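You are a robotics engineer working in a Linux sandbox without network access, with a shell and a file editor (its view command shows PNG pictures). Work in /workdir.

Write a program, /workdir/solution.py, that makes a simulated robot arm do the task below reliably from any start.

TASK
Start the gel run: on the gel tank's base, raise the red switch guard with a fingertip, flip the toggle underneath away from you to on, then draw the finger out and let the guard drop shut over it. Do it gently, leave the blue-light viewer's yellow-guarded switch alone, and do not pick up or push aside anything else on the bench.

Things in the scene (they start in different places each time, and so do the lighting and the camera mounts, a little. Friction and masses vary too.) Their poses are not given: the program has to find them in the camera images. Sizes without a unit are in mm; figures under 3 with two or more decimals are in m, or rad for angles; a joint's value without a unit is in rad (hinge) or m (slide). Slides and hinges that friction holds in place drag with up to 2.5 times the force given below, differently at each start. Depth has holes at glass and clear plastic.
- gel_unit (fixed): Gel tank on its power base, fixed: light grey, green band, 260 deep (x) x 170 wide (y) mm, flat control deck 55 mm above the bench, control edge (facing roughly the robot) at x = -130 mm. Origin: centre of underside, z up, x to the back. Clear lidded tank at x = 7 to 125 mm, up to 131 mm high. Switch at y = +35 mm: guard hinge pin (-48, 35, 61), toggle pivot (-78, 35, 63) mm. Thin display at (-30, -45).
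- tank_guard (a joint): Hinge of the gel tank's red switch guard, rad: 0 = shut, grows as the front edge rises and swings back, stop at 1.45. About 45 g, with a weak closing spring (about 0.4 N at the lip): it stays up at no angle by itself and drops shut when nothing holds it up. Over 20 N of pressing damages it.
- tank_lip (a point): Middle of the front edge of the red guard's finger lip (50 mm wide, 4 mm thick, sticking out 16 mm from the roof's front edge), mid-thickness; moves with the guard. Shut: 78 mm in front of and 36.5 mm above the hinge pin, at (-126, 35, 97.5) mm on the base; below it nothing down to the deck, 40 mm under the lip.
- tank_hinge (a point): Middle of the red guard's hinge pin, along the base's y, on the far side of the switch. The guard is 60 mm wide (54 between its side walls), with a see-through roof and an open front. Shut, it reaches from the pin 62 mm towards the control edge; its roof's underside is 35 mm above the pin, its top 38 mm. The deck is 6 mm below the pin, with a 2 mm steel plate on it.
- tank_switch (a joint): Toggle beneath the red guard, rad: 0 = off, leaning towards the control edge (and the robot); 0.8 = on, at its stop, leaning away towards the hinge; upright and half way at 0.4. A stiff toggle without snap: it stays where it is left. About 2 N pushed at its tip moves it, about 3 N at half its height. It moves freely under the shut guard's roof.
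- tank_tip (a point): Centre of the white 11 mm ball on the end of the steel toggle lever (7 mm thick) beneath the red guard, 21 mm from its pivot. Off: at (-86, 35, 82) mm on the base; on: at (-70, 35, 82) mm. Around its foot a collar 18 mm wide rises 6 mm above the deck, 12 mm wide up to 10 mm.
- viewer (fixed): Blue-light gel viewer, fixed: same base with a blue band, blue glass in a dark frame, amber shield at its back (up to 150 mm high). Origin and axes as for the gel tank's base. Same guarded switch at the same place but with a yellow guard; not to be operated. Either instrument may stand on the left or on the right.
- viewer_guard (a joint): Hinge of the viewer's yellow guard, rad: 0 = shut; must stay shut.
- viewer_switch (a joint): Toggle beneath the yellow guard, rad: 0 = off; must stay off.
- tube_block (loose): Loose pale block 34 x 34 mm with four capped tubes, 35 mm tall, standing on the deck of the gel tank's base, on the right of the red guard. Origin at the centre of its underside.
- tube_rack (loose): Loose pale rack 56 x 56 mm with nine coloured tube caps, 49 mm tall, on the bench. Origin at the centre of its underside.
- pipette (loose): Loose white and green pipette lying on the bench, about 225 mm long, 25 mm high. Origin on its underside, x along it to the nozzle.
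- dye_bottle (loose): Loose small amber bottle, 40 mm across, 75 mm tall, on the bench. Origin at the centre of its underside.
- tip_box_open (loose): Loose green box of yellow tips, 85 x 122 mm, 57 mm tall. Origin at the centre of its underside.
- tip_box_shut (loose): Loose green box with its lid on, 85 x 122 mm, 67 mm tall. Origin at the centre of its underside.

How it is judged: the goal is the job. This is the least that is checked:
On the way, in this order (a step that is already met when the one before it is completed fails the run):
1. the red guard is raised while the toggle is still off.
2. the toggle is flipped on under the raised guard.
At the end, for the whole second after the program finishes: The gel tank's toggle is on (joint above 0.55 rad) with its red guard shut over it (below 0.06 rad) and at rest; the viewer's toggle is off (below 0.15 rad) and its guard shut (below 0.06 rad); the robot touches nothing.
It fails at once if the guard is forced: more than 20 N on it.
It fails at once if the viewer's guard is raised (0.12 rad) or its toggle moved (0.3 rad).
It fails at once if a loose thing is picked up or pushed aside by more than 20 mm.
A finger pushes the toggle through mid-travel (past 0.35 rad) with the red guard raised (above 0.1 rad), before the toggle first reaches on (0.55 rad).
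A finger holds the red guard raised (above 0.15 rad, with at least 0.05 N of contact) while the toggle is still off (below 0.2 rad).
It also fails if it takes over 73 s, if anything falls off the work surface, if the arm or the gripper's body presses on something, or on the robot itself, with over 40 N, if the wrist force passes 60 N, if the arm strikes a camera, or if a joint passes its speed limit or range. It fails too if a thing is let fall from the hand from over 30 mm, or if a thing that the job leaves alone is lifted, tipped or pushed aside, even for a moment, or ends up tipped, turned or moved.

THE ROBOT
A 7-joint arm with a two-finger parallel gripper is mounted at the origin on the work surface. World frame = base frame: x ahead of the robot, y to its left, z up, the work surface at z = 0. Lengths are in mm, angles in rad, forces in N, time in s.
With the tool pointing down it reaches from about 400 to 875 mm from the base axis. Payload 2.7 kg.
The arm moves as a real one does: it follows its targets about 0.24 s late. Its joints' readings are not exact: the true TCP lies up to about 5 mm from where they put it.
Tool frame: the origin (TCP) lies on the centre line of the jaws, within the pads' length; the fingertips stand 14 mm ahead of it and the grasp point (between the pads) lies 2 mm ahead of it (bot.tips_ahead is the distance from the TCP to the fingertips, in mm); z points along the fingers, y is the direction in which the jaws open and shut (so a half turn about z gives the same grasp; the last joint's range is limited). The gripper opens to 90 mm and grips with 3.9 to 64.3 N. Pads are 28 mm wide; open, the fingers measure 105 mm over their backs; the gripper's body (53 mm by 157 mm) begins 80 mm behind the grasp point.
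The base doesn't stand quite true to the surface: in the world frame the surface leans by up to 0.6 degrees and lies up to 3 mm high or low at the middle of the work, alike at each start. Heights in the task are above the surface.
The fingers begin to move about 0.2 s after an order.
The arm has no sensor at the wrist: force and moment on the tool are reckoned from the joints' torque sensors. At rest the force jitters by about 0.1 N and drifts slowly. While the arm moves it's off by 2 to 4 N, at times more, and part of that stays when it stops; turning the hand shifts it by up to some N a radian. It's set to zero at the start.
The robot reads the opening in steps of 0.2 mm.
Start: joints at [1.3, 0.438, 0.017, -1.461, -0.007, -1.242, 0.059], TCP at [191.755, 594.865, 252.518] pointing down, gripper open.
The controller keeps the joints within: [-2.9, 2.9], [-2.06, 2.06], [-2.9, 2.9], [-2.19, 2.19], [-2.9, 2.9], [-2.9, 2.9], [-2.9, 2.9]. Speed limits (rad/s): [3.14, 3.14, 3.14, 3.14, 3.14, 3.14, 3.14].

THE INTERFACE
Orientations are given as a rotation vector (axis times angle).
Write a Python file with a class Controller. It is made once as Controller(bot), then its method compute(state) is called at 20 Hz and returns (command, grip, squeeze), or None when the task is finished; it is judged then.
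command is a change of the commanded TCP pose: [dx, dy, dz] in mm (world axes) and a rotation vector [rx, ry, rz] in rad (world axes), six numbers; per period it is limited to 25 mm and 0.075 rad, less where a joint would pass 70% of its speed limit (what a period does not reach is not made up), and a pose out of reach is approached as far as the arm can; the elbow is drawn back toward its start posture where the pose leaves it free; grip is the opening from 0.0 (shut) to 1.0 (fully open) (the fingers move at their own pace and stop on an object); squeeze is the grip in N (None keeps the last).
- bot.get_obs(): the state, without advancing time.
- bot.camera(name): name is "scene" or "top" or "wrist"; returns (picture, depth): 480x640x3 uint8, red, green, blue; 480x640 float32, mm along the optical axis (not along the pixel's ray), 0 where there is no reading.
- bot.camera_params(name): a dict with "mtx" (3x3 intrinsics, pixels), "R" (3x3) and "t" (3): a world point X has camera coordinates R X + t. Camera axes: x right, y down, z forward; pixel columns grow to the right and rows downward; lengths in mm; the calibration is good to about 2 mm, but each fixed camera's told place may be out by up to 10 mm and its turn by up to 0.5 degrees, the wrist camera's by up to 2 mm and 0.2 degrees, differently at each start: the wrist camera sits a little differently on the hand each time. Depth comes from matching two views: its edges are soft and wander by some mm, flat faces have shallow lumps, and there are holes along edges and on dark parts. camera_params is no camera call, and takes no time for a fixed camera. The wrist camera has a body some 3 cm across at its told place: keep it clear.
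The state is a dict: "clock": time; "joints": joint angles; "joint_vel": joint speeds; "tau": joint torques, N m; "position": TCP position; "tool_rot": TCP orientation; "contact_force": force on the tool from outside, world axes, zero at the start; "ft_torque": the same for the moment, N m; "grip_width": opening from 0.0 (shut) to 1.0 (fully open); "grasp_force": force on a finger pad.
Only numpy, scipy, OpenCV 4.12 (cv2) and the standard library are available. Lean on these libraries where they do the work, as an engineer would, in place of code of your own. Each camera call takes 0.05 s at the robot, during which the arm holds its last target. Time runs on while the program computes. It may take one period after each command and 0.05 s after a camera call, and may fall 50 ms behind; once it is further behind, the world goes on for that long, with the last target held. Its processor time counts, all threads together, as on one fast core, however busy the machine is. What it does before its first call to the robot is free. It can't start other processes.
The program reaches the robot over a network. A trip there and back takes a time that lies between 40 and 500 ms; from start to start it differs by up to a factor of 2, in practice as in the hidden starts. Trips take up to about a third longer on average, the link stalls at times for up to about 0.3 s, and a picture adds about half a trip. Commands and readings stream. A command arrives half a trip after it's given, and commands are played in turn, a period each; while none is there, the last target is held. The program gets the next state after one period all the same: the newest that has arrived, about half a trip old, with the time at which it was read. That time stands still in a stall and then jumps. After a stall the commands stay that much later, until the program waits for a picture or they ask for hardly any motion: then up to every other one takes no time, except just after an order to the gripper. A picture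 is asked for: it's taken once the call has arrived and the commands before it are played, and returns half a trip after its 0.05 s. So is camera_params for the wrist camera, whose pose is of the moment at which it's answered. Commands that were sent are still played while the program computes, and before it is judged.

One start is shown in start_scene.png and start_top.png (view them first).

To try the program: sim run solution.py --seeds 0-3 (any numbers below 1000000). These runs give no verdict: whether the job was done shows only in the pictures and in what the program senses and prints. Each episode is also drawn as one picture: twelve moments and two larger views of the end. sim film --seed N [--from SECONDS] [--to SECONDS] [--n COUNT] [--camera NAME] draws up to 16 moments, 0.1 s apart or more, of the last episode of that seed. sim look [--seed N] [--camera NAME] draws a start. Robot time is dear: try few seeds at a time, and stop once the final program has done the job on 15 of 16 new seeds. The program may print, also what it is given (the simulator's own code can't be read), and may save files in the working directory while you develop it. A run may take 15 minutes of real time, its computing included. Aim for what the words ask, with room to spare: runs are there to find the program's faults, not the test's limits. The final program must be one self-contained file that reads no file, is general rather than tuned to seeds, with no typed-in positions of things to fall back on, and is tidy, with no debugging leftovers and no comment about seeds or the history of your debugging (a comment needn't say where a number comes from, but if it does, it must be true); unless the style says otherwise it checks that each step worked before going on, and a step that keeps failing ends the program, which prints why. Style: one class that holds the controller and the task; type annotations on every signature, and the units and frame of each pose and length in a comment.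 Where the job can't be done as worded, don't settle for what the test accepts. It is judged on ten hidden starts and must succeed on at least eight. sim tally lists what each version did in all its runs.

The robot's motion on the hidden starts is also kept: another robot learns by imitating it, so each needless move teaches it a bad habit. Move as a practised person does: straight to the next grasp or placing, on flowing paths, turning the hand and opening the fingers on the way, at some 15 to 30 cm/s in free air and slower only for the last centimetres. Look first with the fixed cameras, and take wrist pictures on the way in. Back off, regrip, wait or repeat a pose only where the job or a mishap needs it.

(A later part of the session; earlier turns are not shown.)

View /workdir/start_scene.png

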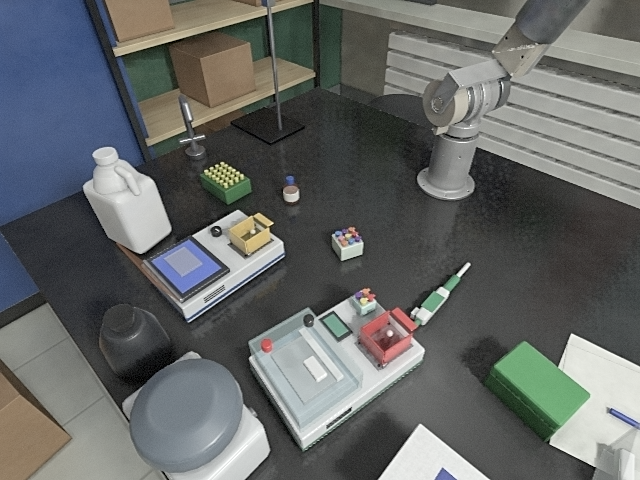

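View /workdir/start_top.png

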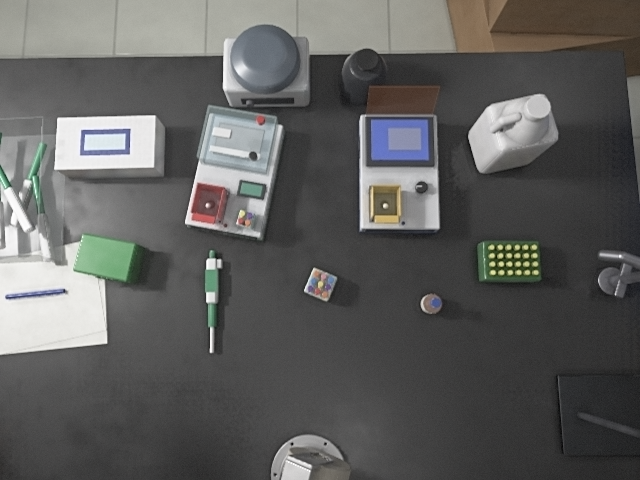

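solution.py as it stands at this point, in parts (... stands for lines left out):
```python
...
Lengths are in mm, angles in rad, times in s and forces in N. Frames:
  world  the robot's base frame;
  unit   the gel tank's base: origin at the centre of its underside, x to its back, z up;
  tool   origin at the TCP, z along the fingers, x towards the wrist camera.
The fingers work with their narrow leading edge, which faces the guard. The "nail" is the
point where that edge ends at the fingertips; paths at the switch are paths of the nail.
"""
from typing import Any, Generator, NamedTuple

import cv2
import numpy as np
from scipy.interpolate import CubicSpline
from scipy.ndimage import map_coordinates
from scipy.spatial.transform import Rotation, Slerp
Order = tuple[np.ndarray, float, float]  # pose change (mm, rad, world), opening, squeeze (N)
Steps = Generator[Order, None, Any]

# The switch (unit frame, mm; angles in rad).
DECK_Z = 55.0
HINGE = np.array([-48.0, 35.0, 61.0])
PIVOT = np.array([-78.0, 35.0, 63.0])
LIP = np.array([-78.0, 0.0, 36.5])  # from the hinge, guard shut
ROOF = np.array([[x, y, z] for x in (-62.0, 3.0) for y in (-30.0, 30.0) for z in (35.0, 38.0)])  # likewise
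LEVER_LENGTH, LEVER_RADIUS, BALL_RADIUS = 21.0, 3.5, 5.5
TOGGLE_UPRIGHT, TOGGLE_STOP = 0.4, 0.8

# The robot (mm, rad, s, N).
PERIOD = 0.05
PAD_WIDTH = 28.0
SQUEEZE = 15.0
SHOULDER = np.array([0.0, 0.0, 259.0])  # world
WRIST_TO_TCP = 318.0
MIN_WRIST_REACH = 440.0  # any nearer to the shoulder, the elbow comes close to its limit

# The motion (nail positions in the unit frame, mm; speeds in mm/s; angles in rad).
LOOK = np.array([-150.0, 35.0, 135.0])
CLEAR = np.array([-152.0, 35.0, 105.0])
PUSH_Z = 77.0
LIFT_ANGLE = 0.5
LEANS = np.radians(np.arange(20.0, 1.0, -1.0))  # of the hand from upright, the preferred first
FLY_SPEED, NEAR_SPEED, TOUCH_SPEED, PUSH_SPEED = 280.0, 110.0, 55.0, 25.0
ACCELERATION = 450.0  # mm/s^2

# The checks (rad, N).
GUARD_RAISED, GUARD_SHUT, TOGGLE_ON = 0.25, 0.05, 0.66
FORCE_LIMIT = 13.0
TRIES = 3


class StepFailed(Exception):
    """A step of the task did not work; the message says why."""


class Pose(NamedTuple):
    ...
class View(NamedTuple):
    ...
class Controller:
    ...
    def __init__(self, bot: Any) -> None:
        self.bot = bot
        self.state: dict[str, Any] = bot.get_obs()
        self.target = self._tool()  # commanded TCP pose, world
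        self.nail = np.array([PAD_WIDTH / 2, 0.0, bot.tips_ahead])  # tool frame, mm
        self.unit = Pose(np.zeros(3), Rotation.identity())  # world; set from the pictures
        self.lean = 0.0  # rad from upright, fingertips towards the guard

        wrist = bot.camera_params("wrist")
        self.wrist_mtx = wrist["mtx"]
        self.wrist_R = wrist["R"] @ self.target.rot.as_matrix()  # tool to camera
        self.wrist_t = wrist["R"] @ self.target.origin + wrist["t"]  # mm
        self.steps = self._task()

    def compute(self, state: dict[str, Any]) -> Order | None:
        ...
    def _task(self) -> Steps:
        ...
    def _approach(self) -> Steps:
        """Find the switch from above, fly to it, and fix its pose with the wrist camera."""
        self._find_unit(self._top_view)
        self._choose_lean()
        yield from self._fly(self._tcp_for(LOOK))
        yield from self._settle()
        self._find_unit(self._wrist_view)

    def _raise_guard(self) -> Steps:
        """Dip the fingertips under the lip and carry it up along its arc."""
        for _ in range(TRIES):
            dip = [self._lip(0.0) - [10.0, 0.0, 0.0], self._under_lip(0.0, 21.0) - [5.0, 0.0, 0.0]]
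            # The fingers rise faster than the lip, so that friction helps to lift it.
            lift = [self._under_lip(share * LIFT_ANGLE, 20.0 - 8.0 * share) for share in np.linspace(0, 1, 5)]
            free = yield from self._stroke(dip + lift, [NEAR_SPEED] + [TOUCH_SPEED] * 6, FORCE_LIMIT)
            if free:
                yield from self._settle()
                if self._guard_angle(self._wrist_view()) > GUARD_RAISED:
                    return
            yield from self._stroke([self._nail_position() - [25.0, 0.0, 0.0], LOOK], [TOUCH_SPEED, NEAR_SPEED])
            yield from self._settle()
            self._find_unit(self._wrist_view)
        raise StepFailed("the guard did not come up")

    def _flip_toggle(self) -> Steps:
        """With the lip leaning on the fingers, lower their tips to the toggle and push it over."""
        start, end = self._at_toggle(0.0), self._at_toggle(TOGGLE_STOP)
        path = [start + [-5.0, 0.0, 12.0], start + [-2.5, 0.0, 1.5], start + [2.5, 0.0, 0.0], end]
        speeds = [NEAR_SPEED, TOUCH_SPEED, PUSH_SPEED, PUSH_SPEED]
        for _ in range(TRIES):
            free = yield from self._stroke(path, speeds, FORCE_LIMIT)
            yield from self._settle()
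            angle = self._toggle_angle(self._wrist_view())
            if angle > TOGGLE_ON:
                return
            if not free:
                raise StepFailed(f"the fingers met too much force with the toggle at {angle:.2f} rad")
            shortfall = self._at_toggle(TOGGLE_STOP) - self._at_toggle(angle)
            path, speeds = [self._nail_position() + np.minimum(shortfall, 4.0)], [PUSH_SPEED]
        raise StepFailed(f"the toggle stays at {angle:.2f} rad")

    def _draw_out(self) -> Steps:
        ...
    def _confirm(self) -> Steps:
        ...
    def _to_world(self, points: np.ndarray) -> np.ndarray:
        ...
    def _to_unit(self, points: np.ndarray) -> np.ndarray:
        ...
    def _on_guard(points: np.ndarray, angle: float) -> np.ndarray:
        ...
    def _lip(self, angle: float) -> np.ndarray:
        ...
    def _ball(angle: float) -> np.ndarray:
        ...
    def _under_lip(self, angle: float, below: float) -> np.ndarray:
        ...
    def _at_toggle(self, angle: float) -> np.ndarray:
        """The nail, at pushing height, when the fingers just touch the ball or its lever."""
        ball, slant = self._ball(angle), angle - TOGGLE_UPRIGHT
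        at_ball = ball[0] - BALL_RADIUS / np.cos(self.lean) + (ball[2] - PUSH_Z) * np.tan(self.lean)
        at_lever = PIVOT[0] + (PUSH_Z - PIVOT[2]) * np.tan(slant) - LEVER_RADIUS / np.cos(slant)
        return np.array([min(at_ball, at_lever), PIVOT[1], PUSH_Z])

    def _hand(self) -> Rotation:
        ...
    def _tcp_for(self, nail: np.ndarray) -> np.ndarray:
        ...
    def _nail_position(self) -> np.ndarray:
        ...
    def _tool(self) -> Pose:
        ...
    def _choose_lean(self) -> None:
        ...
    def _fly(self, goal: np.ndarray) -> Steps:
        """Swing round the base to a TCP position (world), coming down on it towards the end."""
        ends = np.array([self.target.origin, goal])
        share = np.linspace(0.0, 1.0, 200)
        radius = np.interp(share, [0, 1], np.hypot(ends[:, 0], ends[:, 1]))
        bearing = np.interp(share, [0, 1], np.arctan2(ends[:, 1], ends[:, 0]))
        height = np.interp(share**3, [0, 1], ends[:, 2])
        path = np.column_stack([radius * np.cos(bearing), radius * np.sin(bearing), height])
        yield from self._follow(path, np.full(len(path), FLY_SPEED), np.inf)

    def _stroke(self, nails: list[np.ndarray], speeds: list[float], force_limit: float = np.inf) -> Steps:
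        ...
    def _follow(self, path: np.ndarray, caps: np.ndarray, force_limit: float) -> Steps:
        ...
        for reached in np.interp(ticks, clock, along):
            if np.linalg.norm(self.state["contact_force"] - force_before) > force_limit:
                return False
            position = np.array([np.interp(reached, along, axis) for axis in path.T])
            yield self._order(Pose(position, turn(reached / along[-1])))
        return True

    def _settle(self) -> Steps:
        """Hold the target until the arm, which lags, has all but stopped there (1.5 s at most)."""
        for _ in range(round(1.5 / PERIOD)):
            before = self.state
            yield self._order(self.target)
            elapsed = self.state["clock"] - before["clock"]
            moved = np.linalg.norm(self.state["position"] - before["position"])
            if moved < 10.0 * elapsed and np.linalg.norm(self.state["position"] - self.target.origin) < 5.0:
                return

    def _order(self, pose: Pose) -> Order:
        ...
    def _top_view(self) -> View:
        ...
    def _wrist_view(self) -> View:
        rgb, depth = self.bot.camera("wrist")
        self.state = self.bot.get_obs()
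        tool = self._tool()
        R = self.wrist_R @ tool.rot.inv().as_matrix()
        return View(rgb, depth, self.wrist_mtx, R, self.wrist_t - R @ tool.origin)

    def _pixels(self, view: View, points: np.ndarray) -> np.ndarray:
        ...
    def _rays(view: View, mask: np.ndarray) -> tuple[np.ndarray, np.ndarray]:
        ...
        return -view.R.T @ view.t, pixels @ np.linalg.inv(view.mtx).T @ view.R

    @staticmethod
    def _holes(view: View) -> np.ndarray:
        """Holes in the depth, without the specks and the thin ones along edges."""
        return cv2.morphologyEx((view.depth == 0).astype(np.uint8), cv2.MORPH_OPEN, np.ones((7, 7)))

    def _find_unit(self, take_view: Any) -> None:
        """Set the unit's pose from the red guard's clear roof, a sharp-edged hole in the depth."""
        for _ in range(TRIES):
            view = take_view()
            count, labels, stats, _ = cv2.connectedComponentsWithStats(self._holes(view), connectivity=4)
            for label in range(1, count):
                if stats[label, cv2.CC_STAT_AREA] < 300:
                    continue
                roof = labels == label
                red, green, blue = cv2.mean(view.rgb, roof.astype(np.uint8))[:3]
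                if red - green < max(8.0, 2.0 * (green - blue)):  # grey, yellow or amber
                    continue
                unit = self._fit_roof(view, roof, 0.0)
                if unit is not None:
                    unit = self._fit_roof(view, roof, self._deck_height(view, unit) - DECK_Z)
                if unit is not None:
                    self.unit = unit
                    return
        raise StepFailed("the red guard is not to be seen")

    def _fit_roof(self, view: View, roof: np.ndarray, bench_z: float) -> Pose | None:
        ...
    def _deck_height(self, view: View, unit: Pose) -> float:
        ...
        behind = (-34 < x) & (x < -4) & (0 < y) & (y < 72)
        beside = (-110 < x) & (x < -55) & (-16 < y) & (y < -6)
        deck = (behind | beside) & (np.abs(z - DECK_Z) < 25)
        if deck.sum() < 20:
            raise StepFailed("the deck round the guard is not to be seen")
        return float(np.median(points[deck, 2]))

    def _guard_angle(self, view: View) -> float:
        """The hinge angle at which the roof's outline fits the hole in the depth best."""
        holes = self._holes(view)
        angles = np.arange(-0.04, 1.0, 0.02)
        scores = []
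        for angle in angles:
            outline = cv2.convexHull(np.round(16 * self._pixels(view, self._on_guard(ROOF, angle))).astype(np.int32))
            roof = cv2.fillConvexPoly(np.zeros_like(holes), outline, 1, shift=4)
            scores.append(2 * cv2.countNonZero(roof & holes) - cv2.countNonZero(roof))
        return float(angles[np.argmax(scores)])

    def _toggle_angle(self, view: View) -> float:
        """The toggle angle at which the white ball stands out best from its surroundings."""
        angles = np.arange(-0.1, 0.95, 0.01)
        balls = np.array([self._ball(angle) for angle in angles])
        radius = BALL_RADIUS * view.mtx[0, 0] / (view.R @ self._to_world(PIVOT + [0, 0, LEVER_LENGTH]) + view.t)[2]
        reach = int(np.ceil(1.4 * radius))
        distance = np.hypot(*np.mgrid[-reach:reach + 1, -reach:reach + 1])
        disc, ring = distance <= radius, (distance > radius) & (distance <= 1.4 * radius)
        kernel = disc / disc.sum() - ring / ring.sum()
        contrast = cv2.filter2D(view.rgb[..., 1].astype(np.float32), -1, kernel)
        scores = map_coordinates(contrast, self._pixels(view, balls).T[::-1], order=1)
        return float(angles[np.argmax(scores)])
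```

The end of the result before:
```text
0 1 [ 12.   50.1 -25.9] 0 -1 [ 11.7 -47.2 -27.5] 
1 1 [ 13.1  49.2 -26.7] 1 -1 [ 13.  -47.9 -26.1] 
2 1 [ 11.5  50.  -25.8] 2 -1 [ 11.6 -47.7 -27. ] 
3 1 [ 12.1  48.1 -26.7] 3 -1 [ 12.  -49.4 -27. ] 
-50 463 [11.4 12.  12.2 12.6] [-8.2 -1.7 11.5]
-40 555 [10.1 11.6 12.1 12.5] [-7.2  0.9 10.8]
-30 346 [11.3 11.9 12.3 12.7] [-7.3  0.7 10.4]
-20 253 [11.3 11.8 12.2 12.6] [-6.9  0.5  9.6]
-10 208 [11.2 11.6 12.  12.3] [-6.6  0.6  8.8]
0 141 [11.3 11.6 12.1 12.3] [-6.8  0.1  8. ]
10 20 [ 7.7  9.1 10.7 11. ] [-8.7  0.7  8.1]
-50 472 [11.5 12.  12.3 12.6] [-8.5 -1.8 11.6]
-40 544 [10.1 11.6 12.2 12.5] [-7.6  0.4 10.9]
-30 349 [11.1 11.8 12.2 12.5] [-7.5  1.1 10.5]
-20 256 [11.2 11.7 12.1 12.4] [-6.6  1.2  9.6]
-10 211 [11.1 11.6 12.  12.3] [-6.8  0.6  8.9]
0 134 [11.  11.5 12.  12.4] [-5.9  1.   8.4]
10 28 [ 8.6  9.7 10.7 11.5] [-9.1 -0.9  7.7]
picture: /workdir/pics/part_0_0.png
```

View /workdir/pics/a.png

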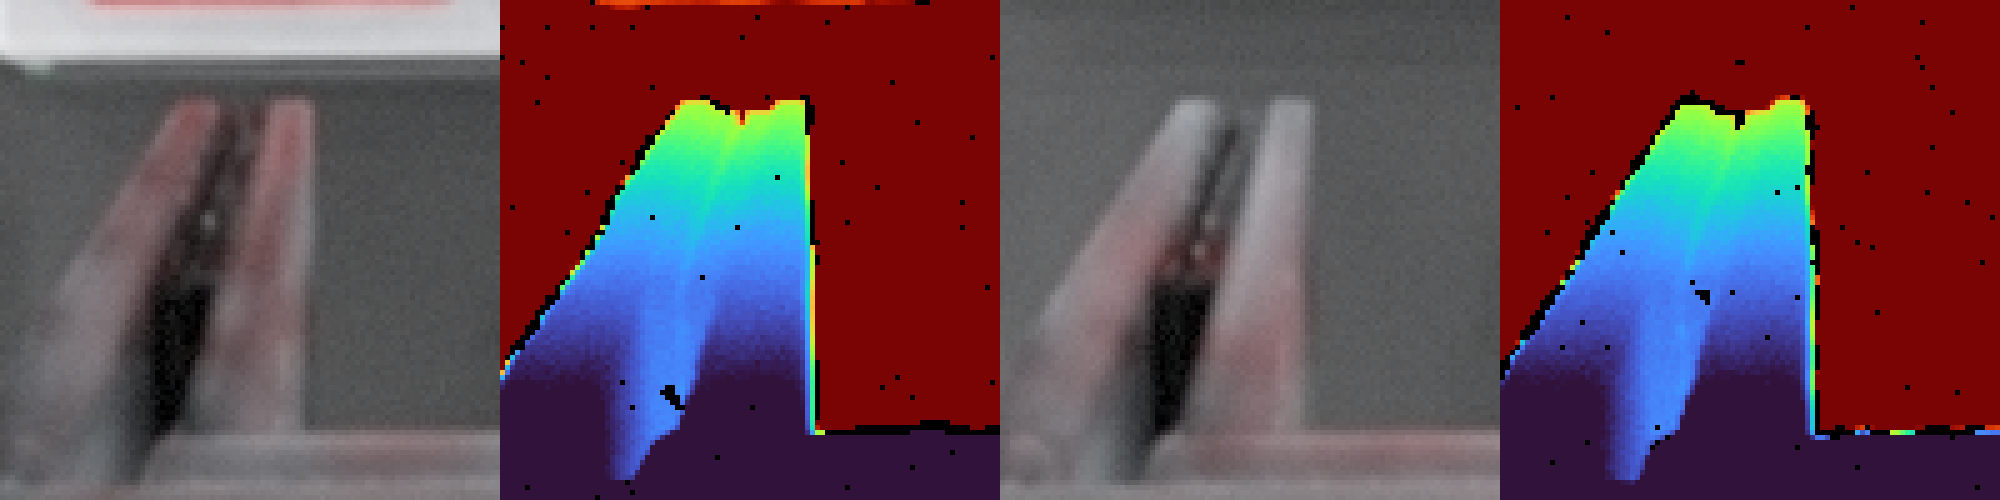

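```bash
cd /workdir; python3 - <<'E'
s=open('solution.py').read()
def rep(a,b):
    global s
    assert s.count(a)==1,a
    s=s.replace(a,b)
rep("from typing import Any, Generator, NamedTuple","from typing import Any, Callable, Generator, NamedTuple")
rep("take_view: Any","take_view: Callable[[], View]")
rep("LEVER_LENGTH, LEVER_RADIUS, BALL_RADIUS = 21.0, 3.5, 5.5","LEVER_LENGTH, BALL_RADIUS = 21.0, 5.5")
rep("PAD_WIDTH = 28.0\n","EDGE_X = 12.0  # the fingers' leading edge, tool frame\nGROOVE = 1.3  # how far the ball sinks in between the shut fingers\nGIVE = 1.5  # how far the arm yields to the toggle's drag\n")
rep("np.array([PAD_WIDTH / 2, 0.0, bot.tips_ahead])","np.array([EDGE_X, 0.0, bot.tips_ahead])")
rep('''        yield from self._settle()
        self._find_unit(self._wrist_view)

''','''        yield from self._settle()
        self._find_nail(self._find_unit(self._wrist_view))

''')
rep('''                yield from self._settle()
                if self._guard_angle''','''                yield from self._hold(0.15)
                if self._guard_angle''')
rep('''start + [2.5, 0.0, 0.0], end]''','''start + [2.5, 0.0, 0.0], end + [GIVE, 0.0, 0.0]]''')
rep('''        path = [start + [-5.0, 0.0, 12.0], start + [-2.5, 0.0, 1.5],''','''        path = [start + [-6.5, 0.0, 12.0], start + [-4.0, 0.0, 1.5],''')
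rep('''            yield from self._settle()
            angle = self._toggle''','''            yield from self._hold(0.35)
            angle = self._toggle''')
rep('''            shortfall = self._at_toggle(TOGGLE_STOP) - self._at_toggle(angle)
            path, speeds = [self._nail_position() + np.minimum(shortfall, 4.0)], [PUSH_SPEED]
        raise StepFailed(f"the toggle stays at {angle:.2f} rad")''','''            path, speeds = [self._nail_position() + [NUDGE, 0.0, 0.0]], [PUSH_SPEED]
        raise StepFailed(f"the toggle was not seen to go on (last reading: {angle:.2f} rad)")''')
rep("LIFT_ANGLE = 0.5\n","NUDGE = 2.0  # further push when the toggle falls short\nLIFT_ANGLE = 0.5\n")
rep('''when the fingers just touch the ball or its lever."""
        ball, slant = self._ball(angle), angle - TOGGLE_UPRIGHT
        at_ball = ball[0] - BALL_RADIUS / np.cos(self.lean) + (ball[2] - PUSH_Z) * np.tan(self.lean)
        at_lever = PIVOT[0] + (PUSH_Z - PIVOT[2]) * np.tan(slant) - LEVER_RADIUS / np.cos(slant)
        return np.array([min(at_ball, at_lever), PIVOT[1], PUSH_Z])''','''when the fingers just touch the ball at a toggle angle."""
        x, y, z = self._ball(angle)
        return np.array([x - (BALL_RADIUS - GROOVE) / np.cos(self.lean) + (z - PUSH_Z) * np.tan(self.lean), y, PUSH_Z])''')
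rep('''        yield from self._follow(path, np.full(len(path), FLY_SPEED), np.inf)''','''        caps = np.where(np.linalg.norm(path - goal, axis=1) > 15.0, FLY_SPEED, TOUCH_SPEED)
        yield from self._follow(path, caps, np.inf)''')
rep('''    def _settle(self)''','''    def _hold(self, seconds: float) -> Steps:
        """Hold the target while the arm, which lags, catches up."""
        for _ in range(round(seconds / PERIOD)):
            yield self._order(self.target)

    def _settle(self)''')
rep("Hold the target until the arm, which lags, has","Hold the target until the arm has")
rep('''        rgb, depth = self.bot.camera("wrist")
        self.state = self.bot.get_obs()
        tool = self._tool()
        R = self.wrist_R @ tool.rot.inv().as_matrix()
        return View(rgb, depth, self.wrist_mtx, R, self.wrist_t - R @ tool.origin)
''','''        """A wrist picture, posed between the arm's readings before and after the call."""
        before = self._tool()
        rgb, depth = self.bot.camera("wrist")
        self.state = self.bot.get_obs()
        after = self._tool()
        origin = before.origin + SHUTTER_SHARE * (after.origin - before.origin)
        rot = Slerp([0.0, 1.0], Rotation.concatenate([before.rot, after.rot]))(SHUTTER_SHARE)
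        R = self.wrist_R @ rot.inv().as_matrix()
        return View(rgb, depth, self.wrist_mtx, R, self.wrist_t - R @ origin)
''')
rep("SQUEEZE = 15.0\n","SQUEEZE = 15.0\nSHUTTER_SHARE = 0.65  # how far through a camera call, by the readings' clock, the picture is taken\n")
rep('''View]) -> None:
        """Set the unit's pose from the red guard's clear roof, a sharp-edged hole in the depth."""''','''View]) -> View:
        """Set the unit's pose from the red guard's clear roof, a sharp-edged hole in the depth.

        Returns the view in which it was found.
        """''')
rep('''                    self.unit = unit
                    return
''','''                    self.unit = unit
                    return view
''')
rep('''    def _guard_angle(''','''    def _find_nail(self, view: View) -> None:
        """Set the nail where the wrist camera sees it, which cancels the error in the camera's place."""
        near = (view.depth > 0) & (view.depth < 220)
        eye, rays = self._rays(view._replace(R=self.wrist_R, t=self.wrist_t), near)
        x, y, z = (eye + rays * view.depth[near][:, None]).T  # tool frame
        edge = (np.abs(x - EDGE_X) < 4) & (np.abs(y) < 15) & (-20 < z) & (z < 8)
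        if edge.sum() < 100:
            raise StepFailed("the shut fingers are not to be seen")
        self.nail[:2] = np.median(x[edge]), np.mean(y[edge])

    def _guard_angle(''')
i=s.index('    def _toggle_angle')
s=s[:i]+'''    def _toggle_angle(self, view: View) -> float:
        """The toggle angle at which the white ball's rim shows best; NaN if it shows nowhere."""
        angles, sideways = (grid.ravel() for grid in np.meshgrid(np.arange(-0.1, 0.95, 0.02), np.arange(-2.0, 2.1, 0.5)))
        centres = self._pixels(view, np.array([self._ball(a) + [0.0, y, 0.0] for a, y in zip(angles, sideways)]))
        distance = (view.R @ self._to_world(self._ball(TOGGLE_UPRIGHT)) + view.t)[2]
        bearings = np.linspace(0.0, 2 * np.pi, 32, endpoint=False)
        rim = BALL_RADIUS * view.mtx[0, 0] / distance * np.column_stack([np.cos(bearings), np.sin(bearings)])
        green = cv2.GaussianBlur(view.rgb[..., 1].astype(np.float32), (0, 0), 0.7)
        inside, outside = (map_coordinates(green, (centres[:, None] + k * rim).T[::-1], order=1) for k in (0.8, 1.2))
        scores = np.tanh((inside - outside) / 10.0).mean(axis=0)  # saturating, so that all of the rim has a say
        best = np.argmax(scores)
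        return float(angles[best]) if scores[best] > BALL_SEEN else np.nan
'''
rep("FORCE_LIMIT = 13.0\n","BALL_SEEN = 0.55  # share of the ball's rim that must stand out\nFORCE_LIMIT = 13.0\n")
open('solution.py','w').write(s)
w=open('dev/wrap.txt').read()
w=w.replace("super()._find_unit(t);print('unit',s.unit.origin.round(1),s.unit.rot.as_rotvec(degrees=True)[2].round(1))","v=super()._find_unit(t);print('unit %.1f %.1f %.1f'%tuple(s.unit.origin),s.unit.rot.as_rotvec(degrees=True)[2].round(1));return v").replace("'q4',","'nail',s.nail.round(1),'q4',")
open('dev/wrap.txt','w').write(w)
E
cat solution.py dev/wrap.txt > dev/t.py; sim run dev/t.py --seeds 13;sim run dev/t.py --seeds 15; sim run dev/t.py --seeds 3; python3 dev/an.py s 0 1 2 3
```

View /workdir/pics/a.png

```text
seed 13: ran (12.6 s, 0.08 s of it while the program computed)
  peaks (forces smoothed over 0.04 s; joint_speed as a share of its limit): {'wrist_N': 12.07, 'joint_speed': 0.13}
  printed:
    unit 607.3 -157.5 2.1 -7.2
    unit 601.1 -162.1 2.1 -6.9
    t 7.7 guard 0.46
    t 9.7 toggle 0.60
    Stopped: the fingers met too much force with the toggle at 0.60 rad
    saved 1 lean 9.0 nail [13.1  1.9 14. ] q4 -2.077569177581484
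seed 13 drawn, picture: /workdir/pics/film_7_13.png
1 run
seed 15: ran (13.17 s)
  peaks (forces smoothed over 0.04 s; joint_speed as a share of its limit): {'wrist_N': 10.19, 'joint_speed': 0.2}
  printed:
    unit 637.4 206.3 -3.2 -13.1
    unit 636.4 204.1 2.4 -13.2
    t 6.6 guard 0.48
    t 9.0 toggle 0.68
    t 11.8 guard 0.00
    t 11.8 toggle 0.86
    Done: toggle at 0.86 rad, guard at 0.00 rad
    saved 2 lean 20.0 nail [12.9 -1.  14. ] q4 -1.9814157154993306
seed 15 drawn, picture: /workdir/pics/film_8_15.png
1 run
seed 3: ran (16.93 s)
  peaks (forces smoothed over 0.04 s; joint_speed as a share of its limit): {'wrist_N': 13.23, 'joint_speed': 0.15}
  printed:
    unit 600.2 -196.1 4.0 1.2
    unit 602.6 -186.8 2.0 2.5
    unit 602.6 -187.1 1.9 2.5
    unit 602.3 -187.0 1.8 2.4
    unit 602.6 -186.9 1.9 2.4
    Stopped: the guard did not come up
    saved 3 lean 11.0 nail [12.9  0.7 14. ] q4 -2.0670435439019634
seed 3 drawn, picture: /workdir/pics/film_9_3.png
1 run
/workdir/dev/an.py:28: RuntimeWarning: invalid value encountered in cast
  for q in c._pixels(v,P):cv2.circle(im,tuple(((q-[u-80,w-80]+.5)*3-.5).round().astype(int).tolist()),2,col,-1)
Traceback (most recent call last):
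  File "/workdir/dev/an.py", line 28, in <module>
    for q in c._pixels(v,P):cv2.circle(im,tuple(((q-[u-80,w-80]+.5)*3-.5).round().astype(int).tolist()),2,col,-1)
                            ~~~~~~~~~~^^^^^^^^^^^^^^^^^^^^^^^^^^^^^^^^^^^^^^^^^^^^^^^^^^^^^^^^^^^^^^^^^^^^^^^^^^^
cv2.error: OpenCV(4.12.0) :-1: error: (-5:Bad argument) in function 'circle'
> Overload resolution failed:
>  - Can't parse 'center'. Sequence item with index 0 has a wrong type
>  - Can't parse 'center'. Sequence item with index 0 has a wrong type
```

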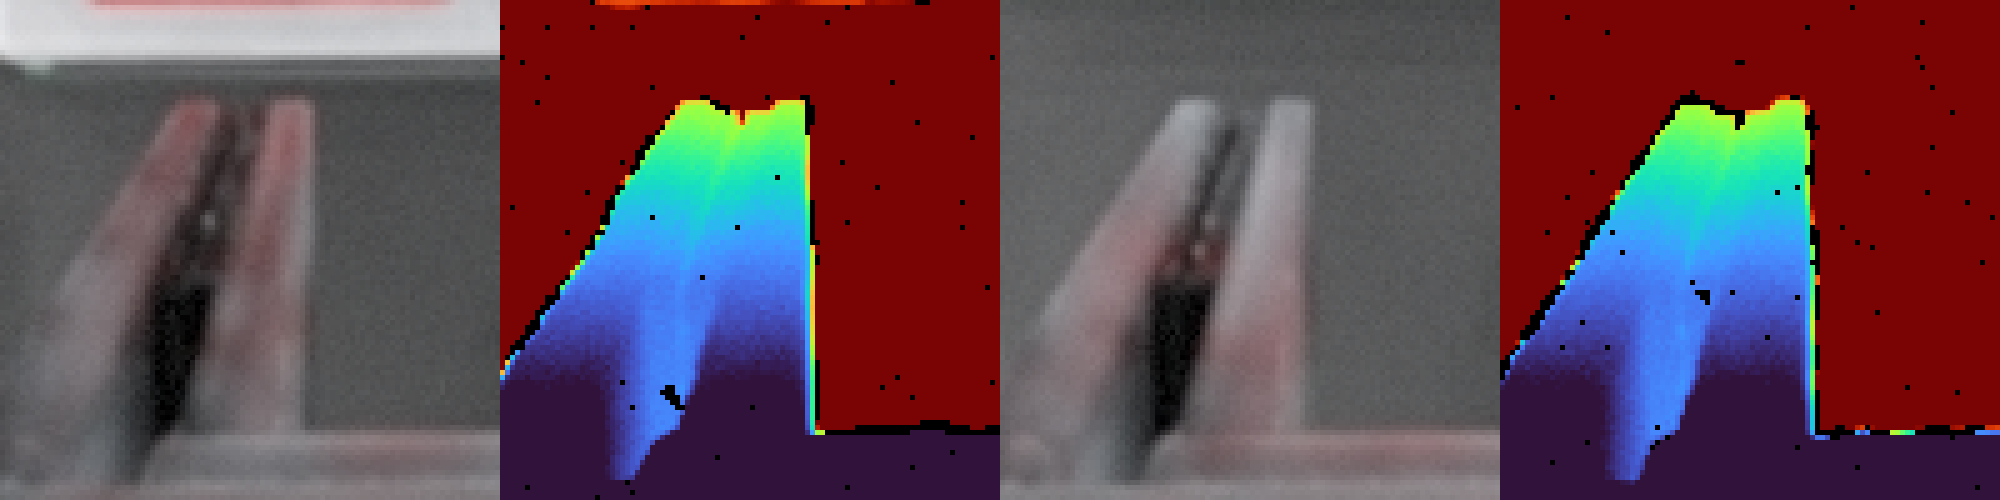

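```bash
cd /workdir; sed -i 's/for q in c._pixels(v,P):cv2/for q in np.nan_to_num(c._pixels(v,P)):cv2/' dev/an.py; python3 dev/an.py v 3 | awk 'NR%2' | head -70; echo; python3 dev/an.py v 1 | awk 'NR%2'; python3 dev/an.py s 1 2 3
```

View /workdir/pics/a.png

```text
4.20 [-149.7   30.4  138.3] [-130.2   60.5  156.3] [0. 0. 0.]
4.30 [-151.2   28.2  137.3] [-136.7   49.6  151.5] [-0.4 -0.6 -0.2]
4.40 [-151.2   28.2  137.3] [-141.5   42.2  146.9] [-1.4 -1.3  0.2]
4.49 [-151.2   28.2  137.3] [-144.9   37.2  143.6] [-1.  -0.8  0.9]
4.59 [-151.2   28.2  137.3] [-147.7   33.3  141. ] [-0.3 -1.4  0.3]
4.69 [-151.2   28.2  137.3] [-149.4   30.9  139.5] [-0.6  0.  -0.3]
4.78 [-151.2   28.2  137.3] [-150.2   29.8  138.9] [-0.9  0.1 -0.2]
5.14 [-150.1   28.7  135.5] [-150.8   28.8  138.3] [-0.6  0.6 -0.2]
5.25 [-147.    30.1  129.8] [-150.9   28.7  138.3] [-0.7  0.9 -0.5]
5.34 [-142.6   32.1  120.5] [-150.9   28.7  138.3] [-0.7  0.8 -0.5]
5.46 [-138.9   33.6  110.4] [-150.6   28.4  137.6] [-0.3  0.4  0.2]
5.54 [-136.6   34.4  100.9] [-149.9   27.7  135.7] [-0.2  0.1 -0.3]
5.66 [-135.7   34.7   94.8] [-147.9   26.9  130.1] [-0.4 -1.  -0.1]
5.76 [-134.9   34.8   89.4] [-144.    29.5  122. ] [ 0.3 -1.2  0.9]
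5.84 [-133.8   34.8   84.1] [-140.9   31.8  114.3] [-0.8 -1.6 -0.1]
5.96 [-131.5   34.7   79.2] [-138.2   33.7  104.6] [ 0.3 -1.6 -0.9]
6.04 [-126.9   34.7   76.6] [-136.8   34.3   99.2] [-0.8  0.2 -0.2]
6.16 [-121.7   34.7   77.9] [-135.3   34.7   92.6] [-0.3 -0.2  0.9]
6.25 [-119.    34.7   82.5] [-133.9   34.9   87.7] [-0.4 -1.   1.1]
6.36 [-117.7   34.8   87.8] [-132.2   35.2   82.3] [-0.1 -0.8 -0.1]
6.45 [-115.9   34.8   92.9] [-131.8   36.3   78.2] [-1.2 -0.8  0.3]
6.56 [-113.    34.8   97.6] [-126.5   35.3   78.7] [-1.4 -0.1  0.2]
6.66 [-109.9   34.8  102.1] [-122.9   34.8   81.5] [-7.7 -2.5  3.1]
6.76 [-106.8   34.8  106.6] [-121.9   35.    83.4] [-11.   -5.8   4.8]
6.86 [-109.    34.8  106.2] [-120.5   35.    86.1] [-12.2  -5.1   3.9]
6.95 [-114.3   34.8  105.4] [-118.1   35.    90. ] [-12.3  -5.2   4.7]
7.05 [-119.7   34.8  104.9] [-114.3   35.2   94.7] [-5.1 -2.7  2. ]
7.16 [-125.1   34.8  105. ] [-110.1   35.4   99.2] [-1.5 -1.8 -0.8]
7.26 [-130.4   34.8  106. ] [-109.5   35.5  102.5] [-0.3 -1.7 -1.7]
7.32 [-136.2   34.8  109.4] [-109.    35.2  104.8] [-0.9 -1.2 -2.1]
7.46 [-142.5   34.8  117.5] [-114.8   36.7  106.5] [-0.5 -0.9 -1.7]
7.56 [-146.9   34.8  126.9] [-122.1   37.3  106.3] [ 0.9 -1.5 -1.2]
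7.66 [-149.3   34.8  133. ] [-127.5   36.5  107.4] [ 1.2 -0.9 -0.7]
7.76 [-150.1   34.8  135.1] [-132.6   34.9  110.6] [-0.1 -0.3 -1.7]
7.86 [-150.1   34.8  135.1] [-137.8   34.2  116.8] [ 0.1 -1.2 -1.7]
7.96 [-150.1   34.8  135.1] [-142.7   34.4  124.2] [ 0.1 -0.8 -1.1]
8.05 [-150.1   34.8  135.1] [-145.6   34.6  129.9] [ 0.  -1.2 -0.5]
8.16 [-150.1   34.8  135.1] [-147.7   34.9  133.7] [-0.4 -1.3 -1.9]
8.24 [-150.1   34.8  135.1] [-148.6   35.   134.9] [-0.3 -1.6 -2.1]
8.60 [-149.    34.8  133.2] [-149.8   35.1  135.8] [ 0.  -1.5 -2.2]
8.70 [-146.    34.8  127.5] [-149.8   35.1  135.9] [-0.1 -1.4 -2.2]
8.79 [-141.8   34.8  118.2] [-149.8   35.1  136. ] [ 0.  -1.2 -2.1]
8.88 [-138.3   34.8  108. ] [-149.8   35.1  136. ] [-0.2 -1.3 -2.2]
9.00 [-136.3   34.8   99.3] [-149.4   34.8  135.3] [-0.2 -1.4 -1.3]
9.10 [-135.5   34.8   93.7] [-146.4   33.5  130.5] [-0.9 -0.9 -0. ]
9.20 [-134.7   34.8   88.4] [-142.5   34.1  121.7] [-1.6 -1.   0.1]
9.30 [-133.5   34.8   83.1] [-139.7   35.   111.6] [-1.2 -0.1  0.2]
9.40 [-131.    34.8   78.4] [-137.7   35.1  103.1] [-0.8 -1.3 -0.9]
9.50 [-126.1   34.8   76.5] [-136.3   35.    96.5] [-0.3 -1.4  0.8]
9.59 [-121.2   34.8   78.3] [-135.1   34.9   91.2] [-0.9 -0.7  0.1]
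9.70 [-118.8   34.8   83. ] [-133.3   35.    85.5] [-0.9 -1.   0.6]
9.79 [-117.6   34.8   88.2] [-132.1   35.5   81. ] [-0.4 -1.  -0. ]
9.89 [-115.6   34.8   93.2] [-131.1   36.5   77.4] [-1.1 -1.  -0.4]
10.00 [-112.8   34.8   97.8] [-124.9   34.6   79.2] [-0.5 -0.4 -0.5]
10.07 [-109.7   34.8  102.2] [-123.    34.6   81. ] [-7.7 -2.4  1.3]
10.20 [-111.8   34.8  101.9] [-121.7   34.9   83.4] [-11.2  -6.7   3.8]
10.30 [-116.9   34.8  101.1] [-120.1   34.9   86.4] [-11.6  -6.6   4. ]
10.40 [-122.2   34.8  100.6] [-117.5   34.9   90.7] [-11.9  -5.    4.1]
10.50 [-127.5   34.8  100.5] [-114.4   35.1   94.3] [-4.8 -1.2  2. ]
10.58 [-132.7   34.8  101.4] [-113.3   35.4   96.2] [-1.9  0.1 -2.1]
10.68 [-138.    34.7  104.4] [-112.3   35.3   99.5] [-0.3 -1.2 -2.5]
10.78 [-143.5   34.7  112.2] [-115.2   36.   101.3] [ 0.4 -1.2 -1.4]
10.89 [-147.1   34.7  122.2] [-123.6   36.3  101.5] [-0.1 -0.5 -0.7]
10.99 [-149.1   34.7  130.4] [-130.    36.2  102.6] [ 0.6 -0.7 -1. ]
11.07 [-149.9   34.7  134.5] [-134.    35.5  105.2] [ 0.6 -0.7 -2.1]
11.19 [-150.1   34.7  135. ] [-139.4   34.7  112.4] [-0.1 -0.2 -1.5]
11.30 [-150.1   34.7  135. ] [-143.9   34.9  120.8] [-0.4 -1.7 -2.6]
11.39 [-150.1   34.7  135. ] [-147.    35.3  126.5] [-0.6 -1.4 -1.3]
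11.50 [-150.1   34.7  135. ] [-149.8   35.7  130.7] [-0.9 -0.5 -2.5]
11.59 [-150.1   34.7  135. ] [-151.2   36.   132.4] [-0.9 -0.8 -1.9]

4.27 [-143.2   39.1  135.2] [-135.8   60.5  147.8] [0. 0. 0.]
4.38 [-143.2   39.1  135.2] [-138.6   52.1  143.1] [-1.1 -0.  -1.2]
4.47 [-143.2   39.1  135.2] [-140.3   47.1  140.2] [-0.8 -0.6 -1.2]
4.57 [-143.2   39.1  135.2] [-141.7   43.3  138.1] [-0.6  0.9 -0.7]
4.67 [-143.2   39.1  135.2] [-142.4   41.2  136.9] [-1.8  1.  -1.8]
4.76 [-143.    39.1  134.6] [-142.7   40.5  136.5] [-1.8  0.7 -2. ]
5.21 [-141.9   38.3  130.4] [-143.    39.6  136.1] [-1.4  1.  -1.6]
5.30 [-139.8   37.   121.8] [-143.    39.6  136.1] [-1.3  1.  -1.8]
5.41 [-137.7   35.7  111.2] [-143.    39.5  136.1] [-1.5  0.9 -1.8]
5.51 [-136.4   35.1  101.3] [-142.7   38.9  135.2] [-1.4  1.1 -1.6]
5.59 [-135.8   34.9   95.1] [-142.2   37.5  133.2] [-1.2  0.4 -0.7]
5.70 [-135.3   34.8   89.6] [-141.1   34.1  127.6] [-0.8  0.2 -1.3]
5.81 [-134.3   34.8   84.2] [-139.2   33.9  118.3] [-0.9  0.2 -0.6]
5.91 [-132.2   34.9   79.2] [-137.8   34.5  109. ] [-3.   0.5 -0.6]
6.00 [-127.7   35.    76.5] [-136.8   34.7  101.8] [-1.9  0.  -0.5]
6.09 [-122.5   35.    77.8] [-136.    34.8   95.9] [-1.7  0.5 -1.1]
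6.20 [-119.6   35.    82.3] [-134.8   35.    89.7] [-2.4  1.5 -0.1]
6.31 [-118.3   35.    87.7] [-133.1   35.2   84.1] [-1.   0.5  0.1]
6.40 [-116.4   35.    92.8] [-132.9   35.3   79.5] [-0.4 -0.  -0.3]
6.50 [-113.6   35.    97.4] [-130.1   35.2   77.7] [-1.   0.  -1.8]
6.57 [-110.4   35.   101.9] [-125.1   34.9   79.5] [-0.4 -0.2 -1.5]
6.69 [-107.3   35.   106.4] [-122.3   36.2   82.7] [-6.6 -2.7 -1.2]
6.78 [-104.    35.   110.8] [-121.3   36.3   84.6] [-9.4 -4.3  0. ]
6.78 [-100.4   35.   114.9] [-121.3   36.3   84.6] [-9.4 -4.3  0. ]
7.01 [-97.4  35.  118. ] [-116.2   36.2   92.9] [-8.2 -3.1  2.7]
7.09 [-97.1  35.  118.4] [-113.4   36.2   96.6] [-7.3 -2.7  2.6]
7.21 [-97.1  35.  118.4] [-109.8   36.2  100.8] [-2.8 -1.6 -1.7]
7.70 [-96.9  35.  116.2] [-97.6  34.9 119. ] [-1.1 -0.5 -2.1]
7.80 [-96.6  35.  109.4] [-97.2  35.9 119.3] [-0.9 -0.4 -1.8]
7.90 [-96.2  35.   98.9] [-97.   36.1 119.4] [-1.4 -0.3 -1.8]
8.01 [-96.1  35.   90.1] [-96.9  36.  119.1] [-2.  -0.1 -1.5]
8.10 [-96.   35.   84.5] [-96.7  36.  118.8] [-2.9 -0.5 -0.7]
8.20 [-94.5  35.   79.4] [-92.9  35.4 118. ] [-2.  -0.1  0.3]
8.31 [-92.2  35.   77.8] [-92.6  34.7 109.6] [-1.3  1.3 -0.6]
8.39 [-89.8  35.   77.2] [-94.2  35.  100.9] [-0.5 -0.1 -0.4]
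8.51 [-87.3  35.   77. ] [-95.1  35.1  91. ] [-1.4 -0.2 -0.5]
8.57 [-84.8  35.   76.9] [-94.9  35.1  87.2] [-1.2  0.1 -0. ]
8.70 [-82.3  35.   76.8] [-93.5  35.2  81.5] [-1.7 -1.1 -0.6]
8.78 [-79.8  35.   76.8] [-93.2  35.2  79. ] [-1.3 -1.2  0.2]
8.88 [-77.3  35.   76.9] [-93.1  35.4  76.7] [-3.4 -0.5 -0.2]
9.01 [-76.   35.   76.9] [-89.9  35.5  76.3] [-10.8  -0.2   7.4]
9.10 [-76.   35.   76.9] [-87.9  35.2  76.3] [-11.   -0.2   5.8]
9.19 [-76.   35.   76.9] [-84.8  35.2  76.5] [-9.4 -1.6  3.3]
9.30 [-76.   35.   76.9] [-81.1  35.1  76.7] [-7.6 -2.3  1.9]
9.72 [-78.2  35.   76.9] [-77.2  35.2  76.6] [-6.2 -2.1  1.5]
9.81 [-84.8  35.   77. ] [-77.   35.2  76.6] [-6.3 -2.5  0.3]
9.91 [-91.4  35.   77. ] [-76.9  35.2  76.7] [-5.8 -2.5 -0.7]
10.02 [-96.8  35.   76.9] [-76.8  35.2  76.6] [-6.  -2.5  0.5]
10.11 [-102.2   35.    76.9] [-76.8  35.2  76.6] [-5.6 -2.6  1.4]
10.20 [-107.7   35.    77.1] [-78.7  35.8  76.5] [-0.4 -0.1 -2.7]
10.30 [-113.1   35.    77.5] [-85.1  35.4  76.5] [-0.9  0.6 -2.5]
10.41 [-118.4   35.    78.5] [-91.6  35.1  76.9] [-1.3 -0.7 -2. ]
10.52 [-123.6   35.    80.2] [-97.2  35.   77.4] [-0.5 -0.9 -2.1]
10.62 [-130.7   35.    83.9] [-102.8   36.4   77.6] [ 0.  -1.4 -2.3]
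10.71 [-139.1   35.    90.8] [-107.2   37.8   77.8] [ 0.1 -0.2 -2.2]
10.82 [-146.3   35.    98.3] [-113.7   37.3   78.8] [-0.   0.4 -2.4]
10.88 [-150.6   35.   103.3] [-116.9   36.8   79.5] [ 0.3  0.5 -2.6]
10.99 [-152.   35.  105.] [-123.3   36.1   82. ] [-0.5  0.4 -2.2]
```

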